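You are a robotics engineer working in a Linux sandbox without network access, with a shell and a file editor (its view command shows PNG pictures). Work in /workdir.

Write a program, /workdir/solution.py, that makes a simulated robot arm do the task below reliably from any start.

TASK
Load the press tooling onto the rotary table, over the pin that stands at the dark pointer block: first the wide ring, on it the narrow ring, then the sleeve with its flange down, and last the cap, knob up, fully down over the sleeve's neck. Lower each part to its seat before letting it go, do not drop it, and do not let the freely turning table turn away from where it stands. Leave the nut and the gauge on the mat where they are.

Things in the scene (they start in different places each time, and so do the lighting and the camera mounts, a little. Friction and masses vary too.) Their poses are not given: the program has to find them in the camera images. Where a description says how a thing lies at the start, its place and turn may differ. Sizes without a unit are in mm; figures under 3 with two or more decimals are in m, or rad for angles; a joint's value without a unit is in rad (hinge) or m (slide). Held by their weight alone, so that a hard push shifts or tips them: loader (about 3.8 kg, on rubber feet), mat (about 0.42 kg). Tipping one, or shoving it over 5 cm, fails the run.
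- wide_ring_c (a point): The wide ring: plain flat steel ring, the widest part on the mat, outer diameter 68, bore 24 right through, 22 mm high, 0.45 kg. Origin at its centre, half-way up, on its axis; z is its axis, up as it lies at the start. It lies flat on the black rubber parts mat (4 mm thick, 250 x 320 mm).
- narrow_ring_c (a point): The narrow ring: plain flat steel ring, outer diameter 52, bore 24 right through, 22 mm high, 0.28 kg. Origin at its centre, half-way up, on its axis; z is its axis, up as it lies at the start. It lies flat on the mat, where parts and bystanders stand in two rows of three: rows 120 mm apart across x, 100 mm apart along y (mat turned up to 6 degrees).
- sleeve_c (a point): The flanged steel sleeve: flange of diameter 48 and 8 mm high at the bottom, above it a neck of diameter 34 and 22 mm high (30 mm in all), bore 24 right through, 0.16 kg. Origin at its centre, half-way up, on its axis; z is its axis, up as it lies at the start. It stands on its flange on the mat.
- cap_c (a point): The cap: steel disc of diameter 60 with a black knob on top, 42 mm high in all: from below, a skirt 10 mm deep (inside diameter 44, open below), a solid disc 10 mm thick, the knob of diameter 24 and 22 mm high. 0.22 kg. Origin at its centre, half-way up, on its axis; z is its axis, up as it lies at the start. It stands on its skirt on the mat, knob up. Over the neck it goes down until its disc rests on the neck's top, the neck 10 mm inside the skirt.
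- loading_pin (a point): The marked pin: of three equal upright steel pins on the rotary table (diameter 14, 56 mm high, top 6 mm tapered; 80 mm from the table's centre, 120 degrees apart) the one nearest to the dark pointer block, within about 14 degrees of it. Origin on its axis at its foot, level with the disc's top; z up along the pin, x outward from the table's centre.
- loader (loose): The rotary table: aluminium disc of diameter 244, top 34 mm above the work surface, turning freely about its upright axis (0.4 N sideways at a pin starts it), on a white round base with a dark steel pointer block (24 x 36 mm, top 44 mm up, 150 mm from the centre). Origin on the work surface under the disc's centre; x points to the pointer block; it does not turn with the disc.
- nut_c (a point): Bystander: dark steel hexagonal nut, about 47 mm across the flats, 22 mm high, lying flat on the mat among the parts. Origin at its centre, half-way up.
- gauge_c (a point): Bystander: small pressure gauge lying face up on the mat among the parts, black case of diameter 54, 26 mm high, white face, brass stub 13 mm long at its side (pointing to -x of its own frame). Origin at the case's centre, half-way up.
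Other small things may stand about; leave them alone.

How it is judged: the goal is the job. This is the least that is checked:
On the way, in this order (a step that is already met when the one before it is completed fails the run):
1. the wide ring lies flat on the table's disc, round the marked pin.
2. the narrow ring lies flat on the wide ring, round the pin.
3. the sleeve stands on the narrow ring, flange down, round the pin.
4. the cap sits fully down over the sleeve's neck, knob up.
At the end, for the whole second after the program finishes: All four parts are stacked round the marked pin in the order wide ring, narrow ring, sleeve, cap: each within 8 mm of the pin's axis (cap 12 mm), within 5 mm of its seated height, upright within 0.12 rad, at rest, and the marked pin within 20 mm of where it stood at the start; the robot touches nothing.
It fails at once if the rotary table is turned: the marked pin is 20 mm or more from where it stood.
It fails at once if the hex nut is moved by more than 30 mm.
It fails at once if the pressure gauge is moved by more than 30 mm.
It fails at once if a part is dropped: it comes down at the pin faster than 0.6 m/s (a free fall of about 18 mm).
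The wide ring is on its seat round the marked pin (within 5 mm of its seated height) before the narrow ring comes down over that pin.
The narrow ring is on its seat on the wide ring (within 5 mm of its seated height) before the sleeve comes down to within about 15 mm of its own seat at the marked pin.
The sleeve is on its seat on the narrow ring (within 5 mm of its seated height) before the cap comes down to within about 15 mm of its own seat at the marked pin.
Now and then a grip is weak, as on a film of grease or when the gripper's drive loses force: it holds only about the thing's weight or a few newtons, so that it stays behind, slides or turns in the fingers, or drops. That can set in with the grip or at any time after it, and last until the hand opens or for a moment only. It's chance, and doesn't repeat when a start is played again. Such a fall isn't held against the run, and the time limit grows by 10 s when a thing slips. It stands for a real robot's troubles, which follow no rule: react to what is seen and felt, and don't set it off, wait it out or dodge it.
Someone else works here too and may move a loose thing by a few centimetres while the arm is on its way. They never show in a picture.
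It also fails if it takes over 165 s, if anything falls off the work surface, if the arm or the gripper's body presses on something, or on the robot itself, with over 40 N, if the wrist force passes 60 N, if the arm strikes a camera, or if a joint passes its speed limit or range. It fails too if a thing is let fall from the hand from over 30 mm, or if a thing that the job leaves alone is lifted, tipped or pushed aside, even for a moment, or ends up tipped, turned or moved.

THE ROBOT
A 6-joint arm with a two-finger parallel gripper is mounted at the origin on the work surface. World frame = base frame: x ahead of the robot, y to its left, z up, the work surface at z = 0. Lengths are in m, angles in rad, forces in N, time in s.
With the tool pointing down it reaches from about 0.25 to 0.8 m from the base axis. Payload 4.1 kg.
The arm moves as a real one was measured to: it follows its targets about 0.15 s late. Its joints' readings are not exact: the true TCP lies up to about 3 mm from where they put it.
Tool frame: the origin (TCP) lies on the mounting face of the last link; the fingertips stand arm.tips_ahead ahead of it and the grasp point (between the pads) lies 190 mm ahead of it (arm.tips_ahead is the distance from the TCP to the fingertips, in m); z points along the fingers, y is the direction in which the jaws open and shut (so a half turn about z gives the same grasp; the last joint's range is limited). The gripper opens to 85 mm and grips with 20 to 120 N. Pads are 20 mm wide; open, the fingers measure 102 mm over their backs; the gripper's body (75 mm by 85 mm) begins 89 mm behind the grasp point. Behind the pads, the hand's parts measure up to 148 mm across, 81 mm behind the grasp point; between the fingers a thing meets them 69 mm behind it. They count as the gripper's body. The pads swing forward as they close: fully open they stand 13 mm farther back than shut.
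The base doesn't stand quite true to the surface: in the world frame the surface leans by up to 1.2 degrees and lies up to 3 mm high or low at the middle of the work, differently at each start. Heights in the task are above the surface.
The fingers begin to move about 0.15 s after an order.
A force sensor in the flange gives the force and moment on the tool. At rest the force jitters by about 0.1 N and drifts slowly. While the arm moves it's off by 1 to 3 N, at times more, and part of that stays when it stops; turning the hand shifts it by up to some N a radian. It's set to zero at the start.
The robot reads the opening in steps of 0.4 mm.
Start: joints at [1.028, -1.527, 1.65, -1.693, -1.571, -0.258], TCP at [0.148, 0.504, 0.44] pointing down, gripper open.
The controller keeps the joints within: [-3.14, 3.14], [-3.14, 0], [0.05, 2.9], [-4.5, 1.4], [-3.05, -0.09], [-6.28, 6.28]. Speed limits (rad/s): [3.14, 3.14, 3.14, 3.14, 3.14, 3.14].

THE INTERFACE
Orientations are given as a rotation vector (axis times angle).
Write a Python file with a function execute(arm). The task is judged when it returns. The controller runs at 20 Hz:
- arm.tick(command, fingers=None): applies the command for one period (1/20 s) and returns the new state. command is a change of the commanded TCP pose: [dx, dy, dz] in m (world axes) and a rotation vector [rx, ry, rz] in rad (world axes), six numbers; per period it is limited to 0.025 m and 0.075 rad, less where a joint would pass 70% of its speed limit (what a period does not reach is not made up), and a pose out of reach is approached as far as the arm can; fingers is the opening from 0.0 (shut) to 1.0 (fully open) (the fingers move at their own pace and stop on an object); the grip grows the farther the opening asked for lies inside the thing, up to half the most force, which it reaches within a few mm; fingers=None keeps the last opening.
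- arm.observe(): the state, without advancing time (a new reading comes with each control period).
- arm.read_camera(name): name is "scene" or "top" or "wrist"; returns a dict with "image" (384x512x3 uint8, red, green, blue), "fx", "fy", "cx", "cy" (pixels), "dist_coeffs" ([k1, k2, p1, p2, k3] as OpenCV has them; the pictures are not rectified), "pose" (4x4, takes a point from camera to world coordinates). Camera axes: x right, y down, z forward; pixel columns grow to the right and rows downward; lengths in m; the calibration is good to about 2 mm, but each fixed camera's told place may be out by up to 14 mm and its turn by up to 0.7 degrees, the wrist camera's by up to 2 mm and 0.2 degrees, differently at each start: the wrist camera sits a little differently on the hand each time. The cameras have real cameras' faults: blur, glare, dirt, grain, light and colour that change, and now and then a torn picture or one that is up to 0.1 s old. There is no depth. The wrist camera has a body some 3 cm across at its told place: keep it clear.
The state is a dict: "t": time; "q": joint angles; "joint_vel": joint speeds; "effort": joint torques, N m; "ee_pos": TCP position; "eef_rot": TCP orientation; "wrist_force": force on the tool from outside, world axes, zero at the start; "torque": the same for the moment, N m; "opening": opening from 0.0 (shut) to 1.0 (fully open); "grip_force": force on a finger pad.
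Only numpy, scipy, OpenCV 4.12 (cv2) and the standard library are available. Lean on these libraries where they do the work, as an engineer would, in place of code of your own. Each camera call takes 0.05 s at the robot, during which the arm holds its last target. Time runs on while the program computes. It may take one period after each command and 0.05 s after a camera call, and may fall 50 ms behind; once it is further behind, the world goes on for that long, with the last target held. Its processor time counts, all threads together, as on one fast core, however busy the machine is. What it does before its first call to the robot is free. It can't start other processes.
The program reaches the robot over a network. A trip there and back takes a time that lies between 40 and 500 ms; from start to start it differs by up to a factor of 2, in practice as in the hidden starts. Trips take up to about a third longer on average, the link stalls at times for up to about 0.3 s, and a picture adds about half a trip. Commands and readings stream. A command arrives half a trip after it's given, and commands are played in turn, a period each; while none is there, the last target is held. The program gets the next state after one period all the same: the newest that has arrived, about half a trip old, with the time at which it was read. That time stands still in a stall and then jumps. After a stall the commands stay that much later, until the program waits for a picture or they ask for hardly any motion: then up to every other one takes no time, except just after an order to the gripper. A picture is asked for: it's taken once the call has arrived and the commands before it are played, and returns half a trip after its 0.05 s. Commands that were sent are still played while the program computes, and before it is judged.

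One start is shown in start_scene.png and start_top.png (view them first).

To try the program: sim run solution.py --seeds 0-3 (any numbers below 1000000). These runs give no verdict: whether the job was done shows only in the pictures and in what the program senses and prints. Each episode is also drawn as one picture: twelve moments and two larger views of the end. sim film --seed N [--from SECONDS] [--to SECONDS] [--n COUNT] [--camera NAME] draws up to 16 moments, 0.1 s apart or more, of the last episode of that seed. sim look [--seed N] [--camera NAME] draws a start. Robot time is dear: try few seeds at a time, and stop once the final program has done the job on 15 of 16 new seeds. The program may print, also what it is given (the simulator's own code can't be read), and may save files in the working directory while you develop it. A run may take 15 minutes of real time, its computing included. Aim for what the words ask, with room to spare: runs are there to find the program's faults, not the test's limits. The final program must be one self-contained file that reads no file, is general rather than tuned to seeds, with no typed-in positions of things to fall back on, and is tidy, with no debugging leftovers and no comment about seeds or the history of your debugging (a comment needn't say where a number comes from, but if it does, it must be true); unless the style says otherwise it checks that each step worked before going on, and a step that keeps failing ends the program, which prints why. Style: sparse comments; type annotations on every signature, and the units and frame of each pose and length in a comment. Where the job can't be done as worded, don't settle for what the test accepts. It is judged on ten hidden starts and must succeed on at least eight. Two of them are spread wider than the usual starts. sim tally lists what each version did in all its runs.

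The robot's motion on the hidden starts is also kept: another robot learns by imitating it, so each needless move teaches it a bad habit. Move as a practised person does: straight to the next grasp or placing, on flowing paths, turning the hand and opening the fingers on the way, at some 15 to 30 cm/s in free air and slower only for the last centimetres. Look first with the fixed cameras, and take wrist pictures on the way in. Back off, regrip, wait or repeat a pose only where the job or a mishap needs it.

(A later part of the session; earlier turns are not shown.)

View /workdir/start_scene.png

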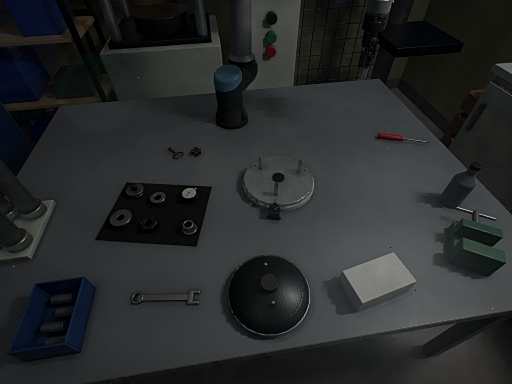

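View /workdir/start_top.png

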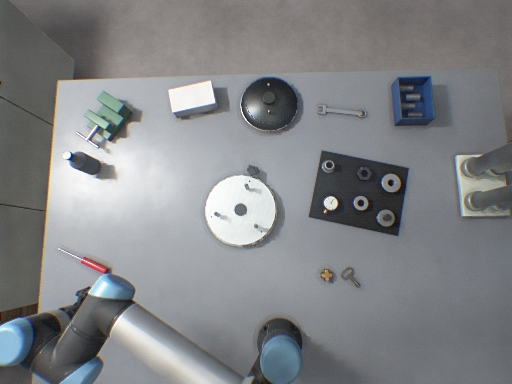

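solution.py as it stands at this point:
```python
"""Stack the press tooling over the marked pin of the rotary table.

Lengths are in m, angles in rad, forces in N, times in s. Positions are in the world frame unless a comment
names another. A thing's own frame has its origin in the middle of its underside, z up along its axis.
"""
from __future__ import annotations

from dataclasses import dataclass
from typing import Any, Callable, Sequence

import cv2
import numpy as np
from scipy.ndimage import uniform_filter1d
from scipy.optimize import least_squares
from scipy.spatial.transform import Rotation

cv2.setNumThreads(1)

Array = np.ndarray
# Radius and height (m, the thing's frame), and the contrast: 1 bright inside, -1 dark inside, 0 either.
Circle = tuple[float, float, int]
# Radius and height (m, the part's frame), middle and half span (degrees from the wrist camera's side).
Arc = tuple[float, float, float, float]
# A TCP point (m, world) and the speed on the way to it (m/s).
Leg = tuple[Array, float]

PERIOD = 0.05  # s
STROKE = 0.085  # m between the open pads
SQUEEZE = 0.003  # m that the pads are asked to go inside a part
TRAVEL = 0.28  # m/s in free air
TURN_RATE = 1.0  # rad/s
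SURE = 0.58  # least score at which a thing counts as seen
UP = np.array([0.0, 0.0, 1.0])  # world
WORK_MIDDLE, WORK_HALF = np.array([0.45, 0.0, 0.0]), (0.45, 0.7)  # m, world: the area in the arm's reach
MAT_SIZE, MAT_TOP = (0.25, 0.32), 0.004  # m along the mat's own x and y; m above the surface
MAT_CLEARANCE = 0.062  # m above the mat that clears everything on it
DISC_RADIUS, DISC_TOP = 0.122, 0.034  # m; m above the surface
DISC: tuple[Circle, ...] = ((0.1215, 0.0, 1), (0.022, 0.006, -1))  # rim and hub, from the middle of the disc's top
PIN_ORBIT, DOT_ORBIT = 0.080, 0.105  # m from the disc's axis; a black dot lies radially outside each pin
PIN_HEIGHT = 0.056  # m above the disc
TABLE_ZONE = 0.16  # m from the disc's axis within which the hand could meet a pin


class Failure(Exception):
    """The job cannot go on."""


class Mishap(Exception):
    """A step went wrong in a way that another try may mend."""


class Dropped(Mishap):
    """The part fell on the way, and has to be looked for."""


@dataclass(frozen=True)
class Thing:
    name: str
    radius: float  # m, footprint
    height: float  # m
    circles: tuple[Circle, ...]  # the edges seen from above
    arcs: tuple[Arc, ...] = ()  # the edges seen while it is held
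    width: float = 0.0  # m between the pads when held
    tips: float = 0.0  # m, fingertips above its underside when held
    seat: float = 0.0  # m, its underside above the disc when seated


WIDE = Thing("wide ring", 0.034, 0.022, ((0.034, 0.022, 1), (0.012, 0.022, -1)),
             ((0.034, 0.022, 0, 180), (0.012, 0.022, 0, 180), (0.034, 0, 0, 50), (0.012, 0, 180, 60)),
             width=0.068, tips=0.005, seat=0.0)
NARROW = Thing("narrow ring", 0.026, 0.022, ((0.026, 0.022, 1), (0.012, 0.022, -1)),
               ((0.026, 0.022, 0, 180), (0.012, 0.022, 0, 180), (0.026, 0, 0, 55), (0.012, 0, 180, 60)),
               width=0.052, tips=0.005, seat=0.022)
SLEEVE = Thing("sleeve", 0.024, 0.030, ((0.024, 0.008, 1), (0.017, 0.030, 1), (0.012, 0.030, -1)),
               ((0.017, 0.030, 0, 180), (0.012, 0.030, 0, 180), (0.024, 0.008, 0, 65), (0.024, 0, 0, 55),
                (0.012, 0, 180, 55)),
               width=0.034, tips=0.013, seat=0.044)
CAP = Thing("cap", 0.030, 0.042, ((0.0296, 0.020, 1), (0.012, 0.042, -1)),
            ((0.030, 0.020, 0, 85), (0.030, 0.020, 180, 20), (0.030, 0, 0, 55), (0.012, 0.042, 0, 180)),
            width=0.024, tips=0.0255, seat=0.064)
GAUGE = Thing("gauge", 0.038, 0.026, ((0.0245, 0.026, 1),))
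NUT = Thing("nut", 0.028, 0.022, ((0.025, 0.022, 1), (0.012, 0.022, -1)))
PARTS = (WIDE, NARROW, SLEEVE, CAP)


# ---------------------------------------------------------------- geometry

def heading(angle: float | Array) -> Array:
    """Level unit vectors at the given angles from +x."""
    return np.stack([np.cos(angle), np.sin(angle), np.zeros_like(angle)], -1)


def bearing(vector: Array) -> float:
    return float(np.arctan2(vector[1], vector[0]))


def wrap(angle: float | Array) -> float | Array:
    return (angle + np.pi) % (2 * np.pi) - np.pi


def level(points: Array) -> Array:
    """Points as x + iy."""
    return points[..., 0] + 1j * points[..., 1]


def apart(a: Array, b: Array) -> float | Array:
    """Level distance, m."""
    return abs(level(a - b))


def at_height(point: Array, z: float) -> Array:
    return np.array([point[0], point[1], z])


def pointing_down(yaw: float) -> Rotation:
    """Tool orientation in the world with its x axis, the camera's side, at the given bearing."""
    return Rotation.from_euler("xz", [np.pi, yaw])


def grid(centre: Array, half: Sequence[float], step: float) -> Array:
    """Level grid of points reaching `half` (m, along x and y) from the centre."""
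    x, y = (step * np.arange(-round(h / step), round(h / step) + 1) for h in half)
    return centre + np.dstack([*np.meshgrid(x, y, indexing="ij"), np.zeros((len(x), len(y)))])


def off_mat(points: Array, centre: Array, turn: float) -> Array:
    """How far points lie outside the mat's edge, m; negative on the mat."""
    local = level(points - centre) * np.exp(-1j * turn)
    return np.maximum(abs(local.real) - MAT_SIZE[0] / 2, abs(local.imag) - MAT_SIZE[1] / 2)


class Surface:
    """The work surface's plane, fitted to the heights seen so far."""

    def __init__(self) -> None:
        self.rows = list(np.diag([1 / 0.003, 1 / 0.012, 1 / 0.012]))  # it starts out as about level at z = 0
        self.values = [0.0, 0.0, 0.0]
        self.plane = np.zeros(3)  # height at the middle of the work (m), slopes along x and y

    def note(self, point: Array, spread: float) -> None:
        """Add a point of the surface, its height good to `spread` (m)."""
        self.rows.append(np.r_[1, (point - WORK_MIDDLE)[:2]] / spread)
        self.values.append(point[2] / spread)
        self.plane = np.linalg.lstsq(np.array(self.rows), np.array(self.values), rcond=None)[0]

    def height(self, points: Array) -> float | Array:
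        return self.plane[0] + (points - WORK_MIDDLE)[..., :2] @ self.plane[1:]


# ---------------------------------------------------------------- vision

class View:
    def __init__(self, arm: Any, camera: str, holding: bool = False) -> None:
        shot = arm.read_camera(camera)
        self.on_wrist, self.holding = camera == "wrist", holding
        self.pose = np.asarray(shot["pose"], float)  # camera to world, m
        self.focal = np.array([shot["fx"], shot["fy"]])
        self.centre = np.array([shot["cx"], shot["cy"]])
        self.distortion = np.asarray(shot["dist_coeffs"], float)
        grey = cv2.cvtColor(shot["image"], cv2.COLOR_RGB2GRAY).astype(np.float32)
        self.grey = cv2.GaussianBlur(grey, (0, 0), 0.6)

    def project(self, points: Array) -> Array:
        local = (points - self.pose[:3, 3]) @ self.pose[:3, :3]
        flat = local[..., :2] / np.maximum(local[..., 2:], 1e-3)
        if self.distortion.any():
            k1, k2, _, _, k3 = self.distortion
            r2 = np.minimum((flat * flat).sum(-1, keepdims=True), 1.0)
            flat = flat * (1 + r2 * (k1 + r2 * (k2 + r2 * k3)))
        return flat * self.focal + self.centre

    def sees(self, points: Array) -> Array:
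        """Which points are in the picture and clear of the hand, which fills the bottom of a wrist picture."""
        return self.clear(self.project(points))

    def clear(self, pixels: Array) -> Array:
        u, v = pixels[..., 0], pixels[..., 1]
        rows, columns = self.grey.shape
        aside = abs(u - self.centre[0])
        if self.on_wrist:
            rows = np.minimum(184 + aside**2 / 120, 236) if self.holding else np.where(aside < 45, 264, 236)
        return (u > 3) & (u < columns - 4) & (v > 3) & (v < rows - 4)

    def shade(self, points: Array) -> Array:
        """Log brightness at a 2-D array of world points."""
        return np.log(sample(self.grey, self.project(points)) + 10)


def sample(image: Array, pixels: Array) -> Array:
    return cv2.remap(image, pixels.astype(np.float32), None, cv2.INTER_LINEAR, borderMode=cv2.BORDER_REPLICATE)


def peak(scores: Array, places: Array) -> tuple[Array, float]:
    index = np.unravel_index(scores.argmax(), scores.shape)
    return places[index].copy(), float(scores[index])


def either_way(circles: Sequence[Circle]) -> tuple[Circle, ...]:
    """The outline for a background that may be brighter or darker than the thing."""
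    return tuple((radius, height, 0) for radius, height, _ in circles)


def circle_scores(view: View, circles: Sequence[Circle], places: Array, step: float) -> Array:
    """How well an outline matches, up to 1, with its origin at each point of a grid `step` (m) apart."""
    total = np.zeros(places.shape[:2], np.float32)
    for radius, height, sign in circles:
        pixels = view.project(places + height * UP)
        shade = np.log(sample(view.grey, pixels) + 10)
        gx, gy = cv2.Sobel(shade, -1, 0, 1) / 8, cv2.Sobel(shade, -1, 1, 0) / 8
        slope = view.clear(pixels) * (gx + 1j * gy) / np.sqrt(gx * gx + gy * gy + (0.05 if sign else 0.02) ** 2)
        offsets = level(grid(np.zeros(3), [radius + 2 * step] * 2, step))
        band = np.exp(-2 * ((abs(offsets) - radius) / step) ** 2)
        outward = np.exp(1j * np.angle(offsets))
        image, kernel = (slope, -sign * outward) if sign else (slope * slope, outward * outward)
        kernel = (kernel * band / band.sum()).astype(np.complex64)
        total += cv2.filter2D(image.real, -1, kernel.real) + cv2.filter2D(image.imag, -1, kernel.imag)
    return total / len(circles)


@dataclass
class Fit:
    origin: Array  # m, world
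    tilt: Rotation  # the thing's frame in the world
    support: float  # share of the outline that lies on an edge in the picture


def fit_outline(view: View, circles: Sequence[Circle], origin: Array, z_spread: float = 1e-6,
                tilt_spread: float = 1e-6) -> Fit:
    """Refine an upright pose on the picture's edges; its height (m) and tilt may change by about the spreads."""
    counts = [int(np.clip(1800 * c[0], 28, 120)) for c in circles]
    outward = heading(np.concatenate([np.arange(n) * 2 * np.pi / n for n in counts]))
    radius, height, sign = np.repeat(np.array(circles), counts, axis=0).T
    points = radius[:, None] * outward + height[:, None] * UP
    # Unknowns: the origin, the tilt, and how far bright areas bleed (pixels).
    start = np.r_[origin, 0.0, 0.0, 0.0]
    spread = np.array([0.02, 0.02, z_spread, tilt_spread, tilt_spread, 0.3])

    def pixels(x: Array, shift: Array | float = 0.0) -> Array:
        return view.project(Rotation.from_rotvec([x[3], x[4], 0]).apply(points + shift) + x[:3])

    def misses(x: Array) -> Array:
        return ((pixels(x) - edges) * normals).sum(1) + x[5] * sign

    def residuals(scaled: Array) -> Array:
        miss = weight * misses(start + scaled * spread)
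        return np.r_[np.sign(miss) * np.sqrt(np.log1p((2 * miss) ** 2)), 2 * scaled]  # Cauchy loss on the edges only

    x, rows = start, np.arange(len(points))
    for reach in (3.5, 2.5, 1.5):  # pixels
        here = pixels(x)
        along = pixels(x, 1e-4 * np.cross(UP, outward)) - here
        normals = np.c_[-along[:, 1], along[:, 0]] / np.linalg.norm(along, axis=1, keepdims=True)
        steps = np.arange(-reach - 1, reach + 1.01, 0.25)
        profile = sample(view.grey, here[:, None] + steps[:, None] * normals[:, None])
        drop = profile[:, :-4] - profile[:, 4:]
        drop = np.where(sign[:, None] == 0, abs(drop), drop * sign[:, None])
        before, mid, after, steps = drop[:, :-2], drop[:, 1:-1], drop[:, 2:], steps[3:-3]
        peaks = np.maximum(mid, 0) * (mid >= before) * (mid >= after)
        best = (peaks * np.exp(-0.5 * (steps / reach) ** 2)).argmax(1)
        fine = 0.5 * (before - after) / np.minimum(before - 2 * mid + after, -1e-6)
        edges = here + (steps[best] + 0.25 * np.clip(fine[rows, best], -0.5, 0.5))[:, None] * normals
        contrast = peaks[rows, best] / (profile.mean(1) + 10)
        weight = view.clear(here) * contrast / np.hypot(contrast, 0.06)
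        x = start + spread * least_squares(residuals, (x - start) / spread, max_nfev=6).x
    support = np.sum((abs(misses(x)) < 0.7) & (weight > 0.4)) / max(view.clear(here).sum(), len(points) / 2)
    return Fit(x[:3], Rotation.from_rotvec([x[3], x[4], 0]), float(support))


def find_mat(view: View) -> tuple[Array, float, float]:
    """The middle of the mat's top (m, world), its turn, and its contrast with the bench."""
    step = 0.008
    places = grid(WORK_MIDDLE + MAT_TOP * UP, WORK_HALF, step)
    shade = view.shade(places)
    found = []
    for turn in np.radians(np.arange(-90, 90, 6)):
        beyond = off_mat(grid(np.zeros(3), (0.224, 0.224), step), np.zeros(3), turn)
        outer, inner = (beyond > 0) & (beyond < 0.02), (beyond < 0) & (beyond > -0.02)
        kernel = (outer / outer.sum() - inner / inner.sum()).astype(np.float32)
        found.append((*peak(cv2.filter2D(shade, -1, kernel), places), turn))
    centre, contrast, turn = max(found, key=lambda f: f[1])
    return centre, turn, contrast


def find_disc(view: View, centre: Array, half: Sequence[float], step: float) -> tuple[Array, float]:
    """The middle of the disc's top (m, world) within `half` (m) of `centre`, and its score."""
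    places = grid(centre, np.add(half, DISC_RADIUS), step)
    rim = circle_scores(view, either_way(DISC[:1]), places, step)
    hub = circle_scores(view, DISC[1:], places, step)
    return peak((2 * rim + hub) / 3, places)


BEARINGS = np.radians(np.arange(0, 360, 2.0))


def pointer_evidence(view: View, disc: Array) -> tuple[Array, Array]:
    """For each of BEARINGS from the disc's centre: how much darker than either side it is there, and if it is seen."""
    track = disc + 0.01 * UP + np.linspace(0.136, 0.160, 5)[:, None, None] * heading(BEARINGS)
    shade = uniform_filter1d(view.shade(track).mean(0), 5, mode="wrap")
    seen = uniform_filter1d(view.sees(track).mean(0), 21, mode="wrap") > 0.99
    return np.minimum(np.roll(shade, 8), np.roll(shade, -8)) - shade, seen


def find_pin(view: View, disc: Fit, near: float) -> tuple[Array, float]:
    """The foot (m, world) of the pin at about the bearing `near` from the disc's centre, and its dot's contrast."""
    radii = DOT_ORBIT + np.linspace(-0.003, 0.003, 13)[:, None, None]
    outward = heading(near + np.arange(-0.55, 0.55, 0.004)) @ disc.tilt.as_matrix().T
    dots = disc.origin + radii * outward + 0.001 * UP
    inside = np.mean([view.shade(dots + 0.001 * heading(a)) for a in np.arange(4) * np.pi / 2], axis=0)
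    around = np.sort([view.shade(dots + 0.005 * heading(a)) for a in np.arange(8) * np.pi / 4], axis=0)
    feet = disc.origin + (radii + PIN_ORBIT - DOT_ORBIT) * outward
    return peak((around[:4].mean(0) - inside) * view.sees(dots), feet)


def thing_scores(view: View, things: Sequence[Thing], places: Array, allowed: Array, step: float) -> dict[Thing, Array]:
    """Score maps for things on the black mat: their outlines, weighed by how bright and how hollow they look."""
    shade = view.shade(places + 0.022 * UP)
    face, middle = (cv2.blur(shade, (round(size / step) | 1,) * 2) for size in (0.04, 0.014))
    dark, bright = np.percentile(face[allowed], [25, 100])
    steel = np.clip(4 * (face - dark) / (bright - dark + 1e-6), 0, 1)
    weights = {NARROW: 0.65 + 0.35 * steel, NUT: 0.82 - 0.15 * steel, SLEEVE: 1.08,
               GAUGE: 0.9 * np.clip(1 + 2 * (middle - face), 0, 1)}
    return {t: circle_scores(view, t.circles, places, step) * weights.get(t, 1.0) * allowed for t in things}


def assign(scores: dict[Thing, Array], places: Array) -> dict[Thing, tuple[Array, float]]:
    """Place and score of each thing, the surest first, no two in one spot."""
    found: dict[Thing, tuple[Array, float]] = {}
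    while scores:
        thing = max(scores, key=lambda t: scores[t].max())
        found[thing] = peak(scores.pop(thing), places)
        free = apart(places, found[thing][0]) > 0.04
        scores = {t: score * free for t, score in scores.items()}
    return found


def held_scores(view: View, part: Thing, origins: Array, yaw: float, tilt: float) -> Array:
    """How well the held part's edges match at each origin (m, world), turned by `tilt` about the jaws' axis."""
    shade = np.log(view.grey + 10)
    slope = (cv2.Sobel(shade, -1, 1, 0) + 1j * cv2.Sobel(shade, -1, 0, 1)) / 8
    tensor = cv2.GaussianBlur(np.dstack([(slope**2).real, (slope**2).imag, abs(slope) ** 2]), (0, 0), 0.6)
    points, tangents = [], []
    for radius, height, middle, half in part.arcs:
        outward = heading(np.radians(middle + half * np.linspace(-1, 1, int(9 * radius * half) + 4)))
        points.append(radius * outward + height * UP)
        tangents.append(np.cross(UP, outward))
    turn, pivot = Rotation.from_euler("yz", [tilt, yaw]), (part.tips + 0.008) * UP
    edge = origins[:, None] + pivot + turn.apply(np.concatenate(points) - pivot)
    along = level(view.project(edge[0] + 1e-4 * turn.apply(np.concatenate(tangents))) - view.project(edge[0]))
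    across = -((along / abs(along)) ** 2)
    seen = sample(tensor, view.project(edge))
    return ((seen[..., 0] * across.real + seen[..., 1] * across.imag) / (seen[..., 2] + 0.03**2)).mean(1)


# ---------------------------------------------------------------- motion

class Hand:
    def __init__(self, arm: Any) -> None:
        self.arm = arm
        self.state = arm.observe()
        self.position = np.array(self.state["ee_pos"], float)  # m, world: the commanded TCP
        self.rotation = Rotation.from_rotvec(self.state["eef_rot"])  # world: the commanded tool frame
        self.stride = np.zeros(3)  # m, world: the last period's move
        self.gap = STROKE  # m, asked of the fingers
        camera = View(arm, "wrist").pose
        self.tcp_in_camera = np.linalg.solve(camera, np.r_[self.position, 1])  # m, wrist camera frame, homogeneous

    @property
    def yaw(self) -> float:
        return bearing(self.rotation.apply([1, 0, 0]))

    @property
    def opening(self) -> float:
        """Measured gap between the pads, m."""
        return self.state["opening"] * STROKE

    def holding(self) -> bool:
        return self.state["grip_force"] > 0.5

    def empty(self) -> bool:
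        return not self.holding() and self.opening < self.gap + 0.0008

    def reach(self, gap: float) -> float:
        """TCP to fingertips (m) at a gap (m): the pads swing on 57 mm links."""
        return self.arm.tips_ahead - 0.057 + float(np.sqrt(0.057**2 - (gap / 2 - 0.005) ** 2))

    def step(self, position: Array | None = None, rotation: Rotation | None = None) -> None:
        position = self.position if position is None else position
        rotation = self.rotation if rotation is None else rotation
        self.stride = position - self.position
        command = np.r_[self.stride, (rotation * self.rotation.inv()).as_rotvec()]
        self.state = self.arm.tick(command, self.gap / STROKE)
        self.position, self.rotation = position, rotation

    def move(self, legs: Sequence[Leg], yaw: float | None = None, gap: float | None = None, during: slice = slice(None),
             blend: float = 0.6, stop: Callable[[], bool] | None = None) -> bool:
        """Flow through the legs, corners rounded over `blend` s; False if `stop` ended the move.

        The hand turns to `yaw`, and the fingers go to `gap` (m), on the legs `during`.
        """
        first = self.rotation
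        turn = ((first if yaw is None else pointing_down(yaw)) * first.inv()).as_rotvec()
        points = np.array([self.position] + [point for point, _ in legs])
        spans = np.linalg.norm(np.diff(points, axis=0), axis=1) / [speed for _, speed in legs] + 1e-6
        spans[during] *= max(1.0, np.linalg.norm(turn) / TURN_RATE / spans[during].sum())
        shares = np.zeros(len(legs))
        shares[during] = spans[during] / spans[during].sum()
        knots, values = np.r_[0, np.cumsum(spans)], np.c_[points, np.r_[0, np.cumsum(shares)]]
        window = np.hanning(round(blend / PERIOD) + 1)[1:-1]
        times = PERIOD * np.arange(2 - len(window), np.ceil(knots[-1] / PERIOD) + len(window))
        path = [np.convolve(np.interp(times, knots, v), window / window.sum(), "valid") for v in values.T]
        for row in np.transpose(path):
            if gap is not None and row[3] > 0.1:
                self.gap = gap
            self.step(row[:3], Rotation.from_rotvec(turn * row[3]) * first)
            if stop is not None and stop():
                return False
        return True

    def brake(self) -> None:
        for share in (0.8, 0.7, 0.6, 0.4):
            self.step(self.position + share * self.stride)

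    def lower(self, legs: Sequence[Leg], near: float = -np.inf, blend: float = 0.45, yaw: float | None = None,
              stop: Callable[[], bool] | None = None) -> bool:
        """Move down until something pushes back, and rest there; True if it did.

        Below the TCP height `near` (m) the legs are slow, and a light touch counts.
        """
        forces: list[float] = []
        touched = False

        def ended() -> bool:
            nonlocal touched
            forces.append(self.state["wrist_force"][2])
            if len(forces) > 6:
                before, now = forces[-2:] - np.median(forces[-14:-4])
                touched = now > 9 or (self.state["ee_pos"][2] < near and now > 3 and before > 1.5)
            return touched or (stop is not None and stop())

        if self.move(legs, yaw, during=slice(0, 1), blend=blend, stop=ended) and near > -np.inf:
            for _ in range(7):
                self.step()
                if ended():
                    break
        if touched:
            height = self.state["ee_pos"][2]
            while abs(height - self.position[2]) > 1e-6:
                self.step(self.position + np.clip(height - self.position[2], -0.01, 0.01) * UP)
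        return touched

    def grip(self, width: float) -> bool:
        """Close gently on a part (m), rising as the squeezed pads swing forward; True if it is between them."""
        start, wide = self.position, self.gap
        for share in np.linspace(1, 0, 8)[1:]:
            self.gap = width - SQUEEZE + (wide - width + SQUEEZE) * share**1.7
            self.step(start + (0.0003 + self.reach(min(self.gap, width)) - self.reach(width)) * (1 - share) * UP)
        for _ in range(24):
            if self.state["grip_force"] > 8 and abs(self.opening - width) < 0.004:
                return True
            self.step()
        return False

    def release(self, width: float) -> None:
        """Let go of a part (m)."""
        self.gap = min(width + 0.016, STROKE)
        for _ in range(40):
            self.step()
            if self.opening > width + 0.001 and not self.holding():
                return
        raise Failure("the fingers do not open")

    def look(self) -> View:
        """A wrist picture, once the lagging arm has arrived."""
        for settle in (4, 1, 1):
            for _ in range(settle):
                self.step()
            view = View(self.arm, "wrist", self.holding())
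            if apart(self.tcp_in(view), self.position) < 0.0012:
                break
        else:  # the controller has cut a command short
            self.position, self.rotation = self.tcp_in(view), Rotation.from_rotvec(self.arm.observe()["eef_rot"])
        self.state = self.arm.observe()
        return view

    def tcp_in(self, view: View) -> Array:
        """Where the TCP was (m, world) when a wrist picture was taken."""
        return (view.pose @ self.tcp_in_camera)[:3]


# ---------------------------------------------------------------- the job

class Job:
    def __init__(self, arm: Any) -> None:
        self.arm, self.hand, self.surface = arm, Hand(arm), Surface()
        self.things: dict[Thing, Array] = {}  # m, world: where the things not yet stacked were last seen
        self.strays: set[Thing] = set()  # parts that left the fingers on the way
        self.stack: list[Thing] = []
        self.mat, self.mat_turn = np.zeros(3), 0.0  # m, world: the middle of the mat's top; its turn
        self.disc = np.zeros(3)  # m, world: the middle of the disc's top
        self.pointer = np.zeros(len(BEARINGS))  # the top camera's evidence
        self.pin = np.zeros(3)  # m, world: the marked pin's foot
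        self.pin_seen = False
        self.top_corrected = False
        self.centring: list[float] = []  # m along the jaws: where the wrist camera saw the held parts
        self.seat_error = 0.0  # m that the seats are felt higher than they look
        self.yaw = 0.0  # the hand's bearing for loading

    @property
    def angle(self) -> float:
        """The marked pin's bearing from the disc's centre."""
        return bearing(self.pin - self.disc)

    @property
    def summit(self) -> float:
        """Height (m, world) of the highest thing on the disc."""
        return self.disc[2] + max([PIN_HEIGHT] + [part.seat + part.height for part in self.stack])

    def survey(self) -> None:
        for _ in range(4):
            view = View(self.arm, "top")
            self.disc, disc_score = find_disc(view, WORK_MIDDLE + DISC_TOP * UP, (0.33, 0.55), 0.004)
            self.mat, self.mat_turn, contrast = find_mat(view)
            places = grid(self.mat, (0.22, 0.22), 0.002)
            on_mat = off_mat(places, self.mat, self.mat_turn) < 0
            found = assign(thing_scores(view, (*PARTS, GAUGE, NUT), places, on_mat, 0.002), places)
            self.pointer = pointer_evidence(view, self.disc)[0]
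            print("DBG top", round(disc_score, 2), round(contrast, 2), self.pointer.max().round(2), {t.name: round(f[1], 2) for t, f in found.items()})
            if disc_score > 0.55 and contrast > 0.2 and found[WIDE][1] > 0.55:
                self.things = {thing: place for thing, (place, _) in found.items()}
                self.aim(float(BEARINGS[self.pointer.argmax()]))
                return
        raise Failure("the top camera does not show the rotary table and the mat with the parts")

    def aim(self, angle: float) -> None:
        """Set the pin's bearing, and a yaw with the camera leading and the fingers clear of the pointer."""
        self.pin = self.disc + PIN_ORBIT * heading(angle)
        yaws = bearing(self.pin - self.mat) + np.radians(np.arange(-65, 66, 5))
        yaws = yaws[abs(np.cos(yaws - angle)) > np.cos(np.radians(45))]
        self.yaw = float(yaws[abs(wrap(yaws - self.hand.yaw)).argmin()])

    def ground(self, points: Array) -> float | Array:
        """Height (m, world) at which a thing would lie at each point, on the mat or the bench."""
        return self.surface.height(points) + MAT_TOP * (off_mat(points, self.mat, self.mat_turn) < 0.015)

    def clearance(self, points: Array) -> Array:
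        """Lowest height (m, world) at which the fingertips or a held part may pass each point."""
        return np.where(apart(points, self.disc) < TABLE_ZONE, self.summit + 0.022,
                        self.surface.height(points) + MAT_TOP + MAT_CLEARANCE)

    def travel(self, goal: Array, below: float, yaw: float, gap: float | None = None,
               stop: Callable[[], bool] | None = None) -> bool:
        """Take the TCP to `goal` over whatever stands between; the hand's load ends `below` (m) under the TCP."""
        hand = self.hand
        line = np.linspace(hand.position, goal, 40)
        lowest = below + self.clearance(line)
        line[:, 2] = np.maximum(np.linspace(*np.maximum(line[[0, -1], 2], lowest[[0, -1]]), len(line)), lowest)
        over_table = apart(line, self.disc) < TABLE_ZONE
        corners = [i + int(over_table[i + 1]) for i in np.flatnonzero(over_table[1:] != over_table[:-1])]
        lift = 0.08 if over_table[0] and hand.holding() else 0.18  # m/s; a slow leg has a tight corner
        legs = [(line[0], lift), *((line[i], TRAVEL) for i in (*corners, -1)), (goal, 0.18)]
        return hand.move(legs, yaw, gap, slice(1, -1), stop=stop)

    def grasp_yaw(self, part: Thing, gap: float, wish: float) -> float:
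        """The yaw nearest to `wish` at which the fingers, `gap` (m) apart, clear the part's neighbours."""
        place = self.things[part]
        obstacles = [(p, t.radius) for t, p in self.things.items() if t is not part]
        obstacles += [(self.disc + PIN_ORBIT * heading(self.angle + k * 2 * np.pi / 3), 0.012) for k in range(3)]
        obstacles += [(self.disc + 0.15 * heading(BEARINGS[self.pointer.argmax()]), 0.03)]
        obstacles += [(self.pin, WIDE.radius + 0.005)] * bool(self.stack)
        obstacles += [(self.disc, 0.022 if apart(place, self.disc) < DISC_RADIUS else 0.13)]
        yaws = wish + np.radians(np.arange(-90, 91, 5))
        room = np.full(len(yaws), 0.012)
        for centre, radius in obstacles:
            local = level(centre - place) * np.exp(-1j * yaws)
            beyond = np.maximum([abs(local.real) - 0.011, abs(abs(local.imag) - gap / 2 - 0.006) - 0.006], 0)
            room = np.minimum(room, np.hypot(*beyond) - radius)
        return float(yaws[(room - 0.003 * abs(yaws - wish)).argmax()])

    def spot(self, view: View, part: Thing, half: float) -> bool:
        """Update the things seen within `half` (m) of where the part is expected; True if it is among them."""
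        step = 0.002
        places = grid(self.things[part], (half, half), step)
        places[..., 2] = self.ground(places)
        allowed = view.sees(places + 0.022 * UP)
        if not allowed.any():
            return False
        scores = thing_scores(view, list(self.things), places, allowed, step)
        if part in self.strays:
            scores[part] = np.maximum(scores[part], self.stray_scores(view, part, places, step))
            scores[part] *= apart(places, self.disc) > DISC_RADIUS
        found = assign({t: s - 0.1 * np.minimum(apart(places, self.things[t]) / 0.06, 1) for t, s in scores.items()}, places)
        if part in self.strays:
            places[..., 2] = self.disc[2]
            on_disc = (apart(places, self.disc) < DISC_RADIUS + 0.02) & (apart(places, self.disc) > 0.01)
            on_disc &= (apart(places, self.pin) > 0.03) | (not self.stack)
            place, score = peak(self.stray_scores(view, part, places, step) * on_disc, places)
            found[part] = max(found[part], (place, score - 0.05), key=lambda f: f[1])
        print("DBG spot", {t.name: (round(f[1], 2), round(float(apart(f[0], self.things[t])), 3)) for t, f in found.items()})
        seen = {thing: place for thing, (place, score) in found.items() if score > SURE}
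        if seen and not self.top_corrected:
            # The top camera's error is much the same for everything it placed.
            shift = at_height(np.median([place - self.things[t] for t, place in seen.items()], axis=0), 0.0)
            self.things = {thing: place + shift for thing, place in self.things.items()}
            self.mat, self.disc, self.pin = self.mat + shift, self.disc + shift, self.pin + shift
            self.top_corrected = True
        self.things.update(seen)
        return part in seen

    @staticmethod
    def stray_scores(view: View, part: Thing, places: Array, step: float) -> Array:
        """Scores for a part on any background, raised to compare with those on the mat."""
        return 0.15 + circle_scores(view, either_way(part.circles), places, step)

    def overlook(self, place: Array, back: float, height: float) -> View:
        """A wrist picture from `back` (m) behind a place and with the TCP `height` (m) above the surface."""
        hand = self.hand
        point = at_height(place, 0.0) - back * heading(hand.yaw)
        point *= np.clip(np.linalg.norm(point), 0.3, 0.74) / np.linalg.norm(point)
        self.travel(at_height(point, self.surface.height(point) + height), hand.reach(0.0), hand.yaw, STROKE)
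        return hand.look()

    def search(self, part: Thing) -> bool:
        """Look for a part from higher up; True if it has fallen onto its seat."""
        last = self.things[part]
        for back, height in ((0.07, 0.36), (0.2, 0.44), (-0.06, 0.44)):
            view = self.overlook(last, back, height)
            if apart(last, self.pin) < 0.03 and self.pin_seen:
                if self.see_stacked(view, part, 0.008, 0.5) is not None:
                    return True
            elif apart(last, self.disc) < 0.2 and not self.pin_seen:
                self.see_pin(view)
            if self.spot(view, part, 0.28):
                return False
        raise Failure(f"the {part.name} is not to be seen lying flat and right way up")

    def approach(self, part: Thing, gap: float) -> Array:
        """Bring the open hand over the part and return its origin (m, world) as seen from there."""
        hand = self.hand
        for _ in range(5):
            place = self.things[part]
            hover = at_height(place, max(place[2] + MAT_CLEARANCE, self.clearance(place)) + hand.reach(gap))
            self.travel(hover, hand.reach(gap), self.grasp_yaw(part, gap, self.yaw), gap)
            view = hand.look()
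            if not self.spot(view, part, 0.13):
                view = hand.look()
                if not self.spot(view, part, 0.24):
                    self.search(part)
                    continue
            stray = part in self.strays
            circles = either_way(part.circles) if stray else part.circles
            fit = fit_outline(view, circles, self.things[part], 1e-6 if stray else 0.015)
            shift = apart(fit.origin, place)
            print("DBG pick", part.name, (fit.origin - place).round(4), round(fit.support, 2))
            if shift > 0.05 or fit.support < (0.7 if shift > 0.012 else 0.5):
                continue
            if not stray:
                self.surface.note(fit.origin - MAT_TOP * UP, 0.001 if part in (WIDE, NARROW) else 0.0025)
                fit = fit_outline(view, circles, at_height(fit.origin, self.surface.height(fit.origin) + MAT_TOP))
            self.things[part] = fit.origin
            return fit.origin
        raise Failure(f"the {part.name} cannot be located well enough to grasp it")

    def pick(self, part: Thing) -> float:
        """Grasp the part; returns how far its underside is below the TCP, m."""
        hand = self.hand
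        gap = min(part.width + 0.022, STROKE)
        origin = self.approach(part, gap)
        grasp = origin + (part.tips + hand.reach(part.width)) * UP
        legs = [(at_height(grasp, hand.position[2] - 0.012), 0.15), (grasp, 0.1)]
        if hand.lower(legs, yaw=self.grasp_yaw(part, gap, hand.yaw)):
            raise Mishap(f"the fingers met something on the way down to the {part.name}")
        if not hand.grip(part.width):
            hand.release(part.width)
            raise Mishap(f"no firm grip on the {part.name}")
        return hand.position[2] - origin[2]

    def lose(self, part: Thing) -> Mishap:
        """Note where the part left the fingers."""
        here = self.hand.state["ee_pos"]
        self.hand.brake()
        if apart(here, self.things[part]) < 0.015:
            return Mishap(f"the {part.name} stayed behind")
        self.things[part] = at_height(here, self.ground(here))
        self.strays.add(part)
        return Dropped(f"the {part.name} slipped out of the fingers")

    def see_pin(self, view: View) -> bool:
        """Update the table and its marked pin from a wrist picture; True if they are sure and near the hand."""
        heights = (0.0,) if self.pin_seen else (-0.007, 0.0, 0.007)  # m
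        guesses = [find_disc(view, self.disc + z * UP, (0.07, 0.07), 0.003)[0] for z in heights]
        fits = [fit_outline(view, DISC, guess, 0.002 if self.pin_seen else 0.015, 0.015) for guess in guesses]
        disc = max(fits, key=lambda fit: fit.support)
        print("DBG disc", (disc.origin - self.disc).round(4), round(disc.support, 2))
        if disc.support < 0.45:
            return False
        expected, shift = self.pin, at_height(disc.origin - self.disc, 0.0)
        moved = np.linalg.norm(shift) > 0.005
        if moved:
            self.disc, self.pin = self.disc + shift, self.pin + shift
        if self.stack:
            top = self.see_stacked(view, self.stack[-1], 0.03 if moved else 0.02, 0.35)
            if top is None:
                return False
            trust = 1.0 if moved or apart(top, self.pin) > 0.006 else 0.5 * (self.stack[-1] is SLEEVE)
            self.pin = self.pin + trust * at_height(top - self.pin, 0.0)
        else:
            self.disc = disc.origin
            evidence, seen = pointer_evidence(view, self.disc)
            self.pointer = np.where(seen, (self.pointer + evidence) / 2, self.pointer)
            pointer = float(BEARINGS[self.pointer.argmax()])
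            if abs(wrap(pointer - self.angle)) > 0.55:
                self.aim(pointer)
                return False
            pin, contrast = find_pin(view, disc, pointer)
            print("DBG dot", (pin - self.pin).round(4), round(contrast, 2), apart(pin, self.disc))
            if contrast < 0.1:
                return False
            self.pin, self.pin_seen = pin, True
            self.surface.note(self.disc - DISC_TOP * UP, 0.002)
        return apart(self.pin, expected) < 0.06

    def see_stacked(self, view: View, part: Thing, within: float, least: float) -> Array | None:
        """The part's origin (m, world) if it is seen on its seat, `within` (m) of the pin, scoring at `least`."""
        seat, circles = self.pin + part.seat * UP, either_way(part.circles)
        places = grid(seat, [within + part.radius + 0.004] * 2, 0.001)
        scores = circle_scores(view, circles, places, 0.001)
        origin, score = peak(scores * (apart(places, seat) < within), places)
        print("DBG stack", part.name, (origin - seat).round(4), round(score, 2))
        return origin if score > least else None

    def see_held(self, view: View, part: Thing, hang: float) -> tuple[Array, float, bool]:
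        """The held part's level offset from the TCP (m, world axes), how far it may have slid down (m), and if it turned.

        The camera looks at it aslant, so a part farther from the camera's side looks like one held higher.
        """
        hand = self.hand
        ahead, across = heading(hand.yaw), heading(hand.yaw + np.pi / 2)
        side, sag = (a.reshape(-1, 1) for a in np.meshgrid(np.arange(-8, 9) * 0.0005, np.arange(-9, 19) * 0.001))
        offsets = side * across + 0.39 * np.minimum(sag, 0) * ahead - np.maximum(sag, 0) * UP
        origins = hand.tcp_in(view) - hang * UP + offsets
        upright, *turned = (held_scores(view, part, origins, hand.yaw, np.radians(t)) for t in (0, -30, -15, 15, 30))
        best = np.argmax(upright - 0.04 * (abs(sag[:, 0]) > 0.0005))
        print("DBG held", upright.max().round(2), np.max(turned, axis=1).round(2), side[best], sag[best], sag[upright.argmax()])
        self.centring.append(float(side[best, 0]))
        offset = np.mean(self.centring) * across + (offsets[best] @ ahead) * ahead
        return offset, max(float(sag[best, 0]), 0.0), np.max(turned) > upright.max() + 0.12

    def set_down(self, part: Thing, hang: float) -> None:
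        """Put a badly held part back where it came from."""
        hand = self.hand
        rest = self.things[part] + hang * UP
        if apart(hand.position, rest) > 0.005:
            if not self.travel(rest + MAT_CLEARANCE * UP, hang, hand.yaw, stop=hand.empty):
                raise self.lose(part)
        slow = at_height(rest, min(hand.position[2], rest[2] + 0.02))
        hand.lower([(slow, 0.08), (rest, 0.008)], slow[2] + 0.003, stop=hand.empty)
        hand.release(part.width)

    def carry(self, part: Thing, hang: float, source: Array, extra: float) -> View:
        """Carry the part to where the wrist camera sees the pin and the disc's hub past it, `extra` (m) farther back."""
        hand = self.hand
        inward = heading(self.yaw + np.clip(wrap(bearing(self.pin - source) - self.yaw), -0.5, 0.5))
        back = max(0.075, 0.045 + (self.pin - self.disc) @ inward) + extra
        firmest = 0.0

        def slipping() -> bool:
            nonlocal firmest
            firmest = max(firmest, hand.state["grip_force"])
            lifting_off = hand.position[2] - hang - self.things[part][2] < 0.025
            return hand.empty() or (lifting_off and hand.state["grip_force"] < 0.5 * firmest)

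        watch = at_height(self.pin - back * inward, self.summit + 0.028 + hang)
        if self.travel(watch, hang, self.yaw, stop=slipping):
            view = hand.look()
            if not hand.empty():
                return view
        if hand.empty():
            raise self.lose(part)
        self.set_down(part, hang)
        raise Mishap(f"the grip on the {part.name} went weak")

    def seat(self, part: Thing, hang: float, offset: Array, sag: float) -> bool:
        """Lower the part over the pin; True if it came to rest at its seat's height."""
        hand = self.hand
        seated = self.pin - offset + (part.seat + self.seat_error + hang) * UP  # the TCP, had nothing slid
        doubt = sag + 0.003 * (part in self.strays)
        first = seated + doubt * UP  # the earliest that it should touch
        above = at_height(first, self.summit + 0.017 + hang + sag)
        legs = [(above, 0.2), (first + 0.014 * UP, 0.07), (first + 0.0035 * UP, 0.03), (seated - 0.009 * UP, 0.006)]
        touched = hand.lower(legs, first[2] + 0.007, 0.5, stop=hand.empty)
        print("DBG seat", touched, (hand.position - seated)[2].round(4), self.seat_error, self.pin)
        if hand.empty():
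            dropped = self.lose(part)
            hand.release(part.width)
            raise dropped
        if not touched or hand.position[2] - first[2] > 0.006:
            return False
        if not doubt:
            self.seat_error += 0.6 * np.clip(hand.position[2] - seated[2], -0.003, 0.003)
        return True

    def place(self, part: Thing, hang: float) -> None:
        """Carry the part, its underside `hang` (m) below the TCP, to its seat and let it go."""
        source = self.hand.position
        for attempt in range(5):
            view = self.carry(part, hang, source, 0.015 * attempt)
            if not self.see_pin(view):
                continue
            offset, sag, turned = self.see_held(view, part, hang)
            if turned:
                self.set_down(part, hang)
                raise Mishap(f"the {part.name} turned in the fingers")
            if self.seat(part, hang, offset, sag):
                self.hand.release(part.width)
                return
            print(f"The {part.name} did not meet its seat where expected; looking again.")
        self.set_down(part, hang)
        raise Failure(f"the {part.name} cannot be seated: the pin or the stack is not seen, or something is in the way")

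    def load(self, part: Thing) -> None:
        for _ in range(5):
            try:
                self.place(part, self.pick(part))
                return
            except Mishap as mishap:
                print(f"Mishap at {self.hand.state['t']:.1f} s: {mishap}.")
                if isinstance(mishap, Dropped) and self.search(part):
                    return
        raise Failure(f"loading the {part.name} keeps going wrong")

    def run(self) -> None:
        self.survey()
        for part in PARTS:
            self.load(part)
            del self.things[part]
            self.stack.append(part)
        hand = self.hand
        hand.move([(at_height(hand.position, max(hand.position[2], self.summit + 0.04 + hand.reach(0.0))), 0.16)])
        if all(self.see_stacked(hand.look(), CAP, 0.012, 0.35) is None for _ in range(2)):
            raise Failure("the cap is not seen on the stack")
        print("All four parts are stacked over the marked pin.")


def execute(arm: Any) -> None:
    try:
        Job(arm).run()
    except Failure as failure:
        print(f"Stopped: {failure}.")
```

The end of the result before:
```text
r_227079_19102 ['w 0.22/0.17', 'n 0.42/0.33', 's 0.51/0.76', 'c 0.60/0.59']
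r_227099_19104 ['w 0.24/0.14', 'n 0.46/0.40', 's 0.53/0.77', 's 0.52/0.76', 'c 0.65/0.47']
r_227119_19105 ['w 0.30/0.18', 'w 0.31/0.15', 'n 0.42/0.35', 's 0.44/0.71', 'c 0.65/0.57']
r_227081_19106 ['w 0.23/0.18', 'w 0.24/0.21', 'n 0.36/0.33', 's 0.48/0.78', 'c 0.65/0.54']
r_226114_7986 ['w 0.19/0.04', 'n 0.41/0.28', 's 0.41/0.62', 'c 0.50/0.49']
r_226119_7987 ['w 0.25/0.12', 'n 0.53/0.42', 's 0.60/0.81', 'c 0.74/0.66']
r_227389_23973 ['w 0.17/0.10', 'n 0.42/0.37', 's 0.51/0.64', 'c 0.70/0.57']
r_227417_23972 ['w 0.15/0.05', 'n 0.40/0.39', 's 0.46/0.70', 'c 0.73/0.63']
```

```bash
cd /workdir; python - <<'E'
s=open('solution.py').read()
def rep(a,b,n=1):
    global s
    assert s.count(a)>=1,a
    s=s.replace(a,b)
def between(a,b,new):
    global s
    i=s.index(a); j=s.index(b,i); s=s[:i]+new+s[j:]
rep('(apart(places, self.pin) > 0.03) | (not self.stack)','(apart(places, self.pin) > 0.052) | (not self.stack)')
between('        for back, height in ((0.07','            if self.spot(view, part, 0.28)','''        if self.pin_seen and apart(last, self.pin) < 0.03:
            # Seen from straight above, the rims of the parts below would pass for its own.
            if self.see_stacked(self.overlook(self.pin, 0.19, 0.38), part, 0.006, 0.42) is not None:
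                return True
        for back, height in ((0.07, 0.36), (0.2, 0.44), (-0.06, 0.44)):
            view = self.overlook(last, back, height)
            if not self.pin_seen and apart(last, self.disc) < 0.2:
                self.see_pin(view)
''')
rep('''        print("DBG stack", part.name, (origin - seat).round(4), round(score, 2))
''','''        print("DBG stack", part.name, (origin - seat).round(4), round(score, 2))
        if within < 0.007: print("DBG others", [(q.name, (circle_scores(view, either_way(q.circles), grid(self.pin + q.seat * UP, (.05, .05), .001), .001) * (apart(grid(seat, (.05, .05), .001), seat) < within)).max().round(2)) for q in PARTS])
''')
rep('CAP, 0.012, 0.35','CAP, 0.008, 0.35')
open('solution.py','w').write(s)
E
cat > hook.txt <<'E'

_rng=np.random.default_rng()
def _hook(s,c,f):
    d=s.__dict__.setdefault('d',dict(done=set(),n=0,left=0,at=0))
    g=s.log[-1][2]['grip_force'] if s.log else 0
    if g>5 and f<.8:
        if d['n']==0: d['at']=int(_rng.integers(16,40)) if _rng.random()<.5 else -1
        d['n']+=1
        k=round(f*85)
        if k not in d['done'] and (d['n']==d['at'] or d['at']<0 and d['n']>45 and -.002<c[2]<-.001 and abs(c[0])+abs(c[1])<1e-6): d['done'].add(k); d['left']=6; print('HOOK drop',k,s.p,s.log[-1][2]['t'])
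    elif g<.1: d['n']=0
    if d['left']>0: d['left']-=1; f=f+4.5/85
    return c,f
E
cat solution.py hook.txt wrap.txt > dev.py; sim run dev.py --seeds 8,10,11 | cut -c1-200
```

```text
seed 8: ran (76.34 s, 1.67 s of it while the program computed)
  peaks (forces smoothed over 0.04 s; joint_speed as a share of its limit): {'wrist_N': 23.33, 'joint_speed': 0.39}
  printed:
    DBG top 0.87 0.84 0.39 {'narrow ring': 0.99, 'wide ring': 0.98, 'cap': 0.95, 'sleeve': 0.92, 'gauge': 0.89, 'nut': 0.65}
    DBG spot {'wide ring': (0.98, 0.006), 'gauge': (0.76, 0.009), 'cap': (0.31, 0.176), 'narrow ring': (0.16, 0.219), 'nut': (0.12, 0.127), 'sleeve': (0.06, 0.174)}
    DBG pick wide ring [-0.0028  0.0053 -0.0007] 1.0
    HOOK drop 65 [ 0.5383 -0.0421  0.3201] 7.05
    Mishap at 8.5 s: the wide ring slipped out of the fingers.
    DBG disc [ 0.0011 -0.0013  0.0011] 0.87
    DBG dot [0.0131 0.0063 0.0008] 0.33 0.0829995041294851
    DBG spot {'gauge': (0.87, 0.004), 'wide ring': (0.89, 0.061), 'cap': (0.52, 0.218), 'narrow ring': (0.25, 0.475), 'nut': (0.21, 0.57), 'sleeve': (0.16, 0.301)}
    DBG spot {'cap': (0.51, 0.22), 'gauge': (0.41, 0.25), 'narrow ring': (0.29, 0.475), 'wide ring': (0.89, 0.002), 'sleeve': (0.14, 0.293), 'nut': (0.12, 0.427)}
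    DBG pick wide ring [-0.0025 -0.0011 -0.    ] 0.7
    DBG disc [0.0001 0.0004 0.0006] 0.97
    DBG dot [-0.0055 -0.002   0.0004] 0.44 0.0804984657365565
    DBG held 0.68 [0.29 0.41 0.58 0.45] [0.0005] [0.003] [0.003]
    DBG seat True -0.0001 0.0 [ 0.634  -0.214   0.0351]
    DBG spot {'narrow ring': (0.98, 0.002), 'sleeve': (0.9, 0.003), 'cap': (0.28, 0.171), 'gauge': (0.25, 0.253), 'nut': (0.14, 0.171)}
    DBG pick narrow ring [-0.0008 -0.0023 -0.0005] 1.0
    Mishap at 26.9 s: the narrow ring stayed behind.
    DBG spot {'narrow ring': (0.99, 0.0), 'sleeve': (0.99, 0.001), 'gauge': (0.28, 0.254), 'cap': (0.26, 0.17), 'nut': (0.16, 0.172)}
    DBG pick narrow ring [-0.     -0.0004 -0.0001] 1.0
    DBG disc [ 0.     -0.0001 -0.    ] 0.92
    DBG stack wide ring [ 0.002 -0.001  0.   ] 0.7
    DBG held 0.62 [0.31 0.44 0.58 0.47] [0.] [0.] [-0.001]
    HOOK drop 49 [ 0.634  -0.2142  0.2792] 34.625
    DBG seat True 0.0058 0.0 [ 0.634  -0.214   0.0351]
    DBG spot {'cap': (0.96, 0.001), 'sleeve': (0.96, 0.0), 'nut': (0.6, 0.001), 'gauge': (0.58, 0.003)}
    DBG pick sleeve [ 0.0004 -0.      0.    ] 0.86
    DBG disc [-0.     -0.0002  0.0001] 0.94
    DBG stack narrow ring [-0.001 -0.001  0.   ] 0.84
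    DBG held 0.74 [0.31 0.46 0.63 0.57] [-0.0005] [0.] [0.]
    HOOK drop 31 [ 0.634  -0.214   0.3138] 44.275
    DBG seat True 0.0038 0.0018 [ 0.634  -0.214   0.0351]
    DBG spot {'cap': (0.95, 0.0), 'gauge': (0.88, 0.0), 'nut': (0.14, 0.221)}
    DBG pick cap [-0.0005  0.0005 -0.0026] 0.98
    Mishap at 50.6 s: the cap stayed behind.
    DBG spot {'cap': (0.96, 0.0), 'gauge': (0.89, 0.0), 'nut': (0.15, 0.221)}
    DBG pick cap [-0.001  -0.0004 -0.0025] 0.95
    HOOK drop 21 [0.4872 0.0193 0.3465] 54.3583
    Mishap at 55.3 s: the cap slipped out of the fingers.
    DBG spot {'gauge': (0.89, 0.003), 'cap': (0.64, 0.23), 'nut': (0.22, 0.282)}
    DBG spot {'cap': (0.48, 0.008), 'gauge': (0.34, 0.312), 'nut': (0.26, 0.513)}
    DBG spot {'cap': (0.48, 0.01), 'gauge': (0.41, 0.345), 'nut': (0.27, 0.511)}
    DBG spot {'cap': (0.53, 0.02), 'gauge': (0.45, 0.335), 'nut': (0.15, 0.544)}
    DBG spot {'cap': (0.61, 0.276), 'gauge': (0.4, 0.265), 'nut': (0.29, 0.55)}
    DBG spot {'cap': (0.62, 0.051), 'gauge': (0.44, 0.28), 'nut': (0.13, 0.443)}
    DBG pick cap [ 0.0471  0.0157 -0.    ] 0.41
    DBG spot {'cap': (0.51, 0.002), 'gauge': (0.25, 0.31), 'nut': (0.15, 0.417)}
    DBG spot {'cap': (0.52, 0.004), 'gauge': (0.3, 0.408), 'nut': (0.15, 0.422)}
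    DBG spot {'cap': (0.87, 0.122), 'gauge': (0.6, 0.298), 'nut': (0.2, 0.594)}
    DBG spot {'cap': (0.56, 0.031), 'gauge': (0.46, 0.05), 'nut': (0.13, 0.387)}
    DBG spot {'cap': (0.56, 0.032), 'gauge': (0.46, 0.05), 'nut': (0.14, 0.355)}
    DBG spot {'cap': (0.87, 0.014), 'gauge': (0.6, 0.014), 'nut': (0.14, 0.423)}
    DBG spot {'cap': (0.63, 0.025), 'gauge': (0.45, 0.038), 'nut': (0.2, 0.416)}
    DBG pick cap [ 0.0229  0.0068 -0.    ] 0.47
    Stopped: the cap cannot be located well enough to grasp it.
    data/r_227761_28770.pkl
seed 10: ran (16.51 s, 0.62 s of it while the program computed)
  peaks (forces smoothed over 0.04 s; joint_speed as a share of its limit): {'wrist_N': 10.55, 'joint_speed': 0.36}
  printed:
    DBG top 0.81 0.77 0.64 {'wide ring': 0.98, 'narrow ring': 0.98, 'cap': 0.9, 'gauge': 0.89, 'sleeve': 0.86, 'nut': 0.75}
    DBG spot {'wide ring': (0.97, 0.003), 'narrow ring': (0.84, 0.004), 'gauge': (0.7, 0.002), 'cap': (0.58, 0.0), 'nut': (0.16, 0.083), 'sleeve': (0.13, 0.156)}
    DBG pick wide ring [-0.0005 -0.0036  0.0024] 0.98
    HOOK drop 65 [0.4464 0.1422 0.2924] 5.7833
    Mishap at 6.8 s: the wide ring slipped out of the fingers.
    DBG spot {'narrow ring': (0.99, 0.003), 'sleeve': (0.93, 0.008), 'gauge': (0.89, 0.0), 'wide ring': (0.83, 0.103), 'cap': (0.56, 0.003), 'nut': (0.54, 0.003)}
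    DBG spot {'sleeve': (0.89, 0.003), 'wide ring': (0.83, 0.004), 'nut': (0.51, 0.004), 'gauge': (0.5, 0.002), 'cap': (0.3, 0.229), 'narrow ring': (0.22, 0.166)}
    DBG pick wide ring [-0.0012  0.0035  0.    ] 0.25
    DBG spot {'sleeve': (0.92, 0.0), 'wide ring': (0.87, 0.002), 'gauge': (0.61, 0.0), 'nut': (0.51, 0.004), 'cap': (0.34, 0.123), 'narrow ring': (0.22, 0.04)}
    DBG pick wide ring [-0.0004 -0.0026 -0.    ] 0.24
    DBG spot {'sleeve': (0.91, 0.0), 'wide ring': (0.85, 0.0), 'gauge': (0.59, 0.0), 'nut': (0.49, 0.004), 'cap': (0.33, 0.123), 'narrow ring': (0.21, 0.04)}
    DBG pick wide ring [-0.0004 -0.0006  0.    ] 0.22
    DBG spot {'sleeve': (0.91, 0.0), 'wide ring': (0.86, 0.0), 'gauge': (0.59, 0.0), 'nut': (0.49, 0.004), 'cap': (0.32, 0.123), 'narrow ring': (0.21, 0.04)}
    DBG pick wide ring [-0.0007 -0.0001  0.    ] 0.19
    DBG spot {'sleeve': (0.91, 0.0), 'wide ring': (0.85, 0.0), 'gauge': (0.59, 0.0), 'nut': (0.49, 0.004), 'cap': (0.32, 0.123), 'narrow ring': (0.21, 0.04)}
    DBG pick wide ring [-0.0002 -0.001   0.    ] 0.27
    Stopped: the wide ring cannot be located well enough to grasp it.
    data/r_227618_28771.pkl
seed 11: ran (57.04 s, 0.53 s of it while the program computed)
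  peaks (forces smoothed over 0.04 s; joint_speed as a share of its limit): {'wrist_N': 33.57, 'joint_speed': 0.41}
  printed:
    DBG top 0.79 0.35 0.26 {'narrow ring': 0.94, 'cap': 0.86, 'wide ring': 0.86, 'gauge': 0.82, 'sleeve': 0.8, 'nut': 0.61}
    DBG spot {'wide ring': (0.96, 0.018), 'cap': (0.8, 0.019), 'gauge': (0.35, 0.138), 'narrow ring': (0.2, 0.264), 'nut': (0.13, 0.066), 'sleeve': (0.08, 0.059)}
    DBG pick wide ring [ 0.0205  0.0039 -0.0059] 1.0
    DBG disc [-0.0051 -0.0061  0.0007] 0.86
    DBG dot [ 0.0098 -0.0105 -0.0004] 0.45 0.0804930506524994
    DBG held 0.59 [0.28 0.38 0.49 0.38] [-0.003] [0.] [0.003]
    HOOK drop 65 [ 0.4442 -0.2899  0.253 ] 11.2
    DBG seat True 0.0064 0.0 [ 0.4434 -0.287   0.0336]
    The wide ring did not meet its seat where expected; looking again.
    DBG disc [ 0.0001 -0.     -0.0006] 0.91
    DBG dot [ 0.0042 -0.002  -0.0006] 0.24 0.07949383803749865
    DBG held 0.59 [0.26 0.35 0.5  0.36] [-0.003] [0.008] [0.008]
    DBG seat True 0.0054 0.0 [ 0.4476 -0.289   0.033 ]
    DBG spot {'narrow ring': (0.97, 0.004), 'nut': (0.72, 0.0), 'cap': (0.68, 0.005), 'gauge': (0.26, 0.193), 'sleeve': (0.11, 0.225)}
    DBG pick narrow ring [ 0.001  -0.0037 -0.0045] 1.0
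    DBG disc [ 0.0001 -0.0002 -0.0002] 0.88
    DBG stack wide ring [-0.002  0.     0.   ] 0.73
    DBG held 0.65 [0.32 0.43 0.57 0.48] [-0.0035] [0.] [0.002]
    HOOK drop 49 [ 0.4484 -0.292   0.2774] 26.9083
    DBG seat True 0.0068 0.0 [ 0.4476 -0.289   0.033 ]
    The narrow ring did not meet its seat where expected; looking again.
    DBG disc [ 0.0002 -0.     -0.0001] 0.89
    DBG stack wide ring [-0.002  0.     0.   ] 0.82
    DBG held 0.59 [0.26 0.37 0.53 0.43] [-0.003] [0.004] [0.004]
    DBG seat True 0.0038 0.0 [ 0.4476 -0.289   0.033 ]
    DBG spot {'sleeve': (0.92, 0.003), 'gauge': (0.81, 0.004), 'cap': (0.26, 0.102), 'nut': (0.12, 0.064)}
    DBG pick sleeve [ 0.0029 -0.0022 -0.006 ] 0.88
    DBG disc [ 0.     -0.0002 -0.0002] 0.9
    DBG stack narrow ring [-0.001  0.     0.   ] 0.81
    DBG held 0.73 [0.34 0.46 0.64 0.61] [-0.0015] [0.] [0.]
    HOOK drop 31 [ 0.4483 -0.2917  0.3112] 42.475
    DBG seat True 0.0044 0.0 [ 0.4476 -0.289   0.033 ]
    DBG spot {'cap': (0.94, 0.003), 'nut': (0.67, 0.002), 'gauge': (0.19, 0.222)}
    DBG pick cap [-0.0004  0.0024 -0.0028] 0.99
    DBG disc [ 0.     -0.      0.0008] 0.86
    DBG stack sleeve [-0.002  0.     0.   ] 0.74
    DBG held 0.69 [0.32 0.63 0.42 0.49] [-0.0025] [0.] [0.007]
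    HOOK drop 21 [ 0.4473 -0.2916  0.3462] 52.7333
    DBG seat True 0.0043 0.0018 [ 0.4466 -0.289   0.033 ]
    DBG stack cap [0. 0. 0.] 0.7
    All four parts are stacked over the marked pin.
    data/r_227696_28772.pkl
seed 8 drawn, picture: /workdir/pics/film_17_8.png
seed 10 drawn, picture: /workdir/pics/film_17_10.png
seed 11 drawn, picture: /workdir/pics/film_17_11.png
3 run
```

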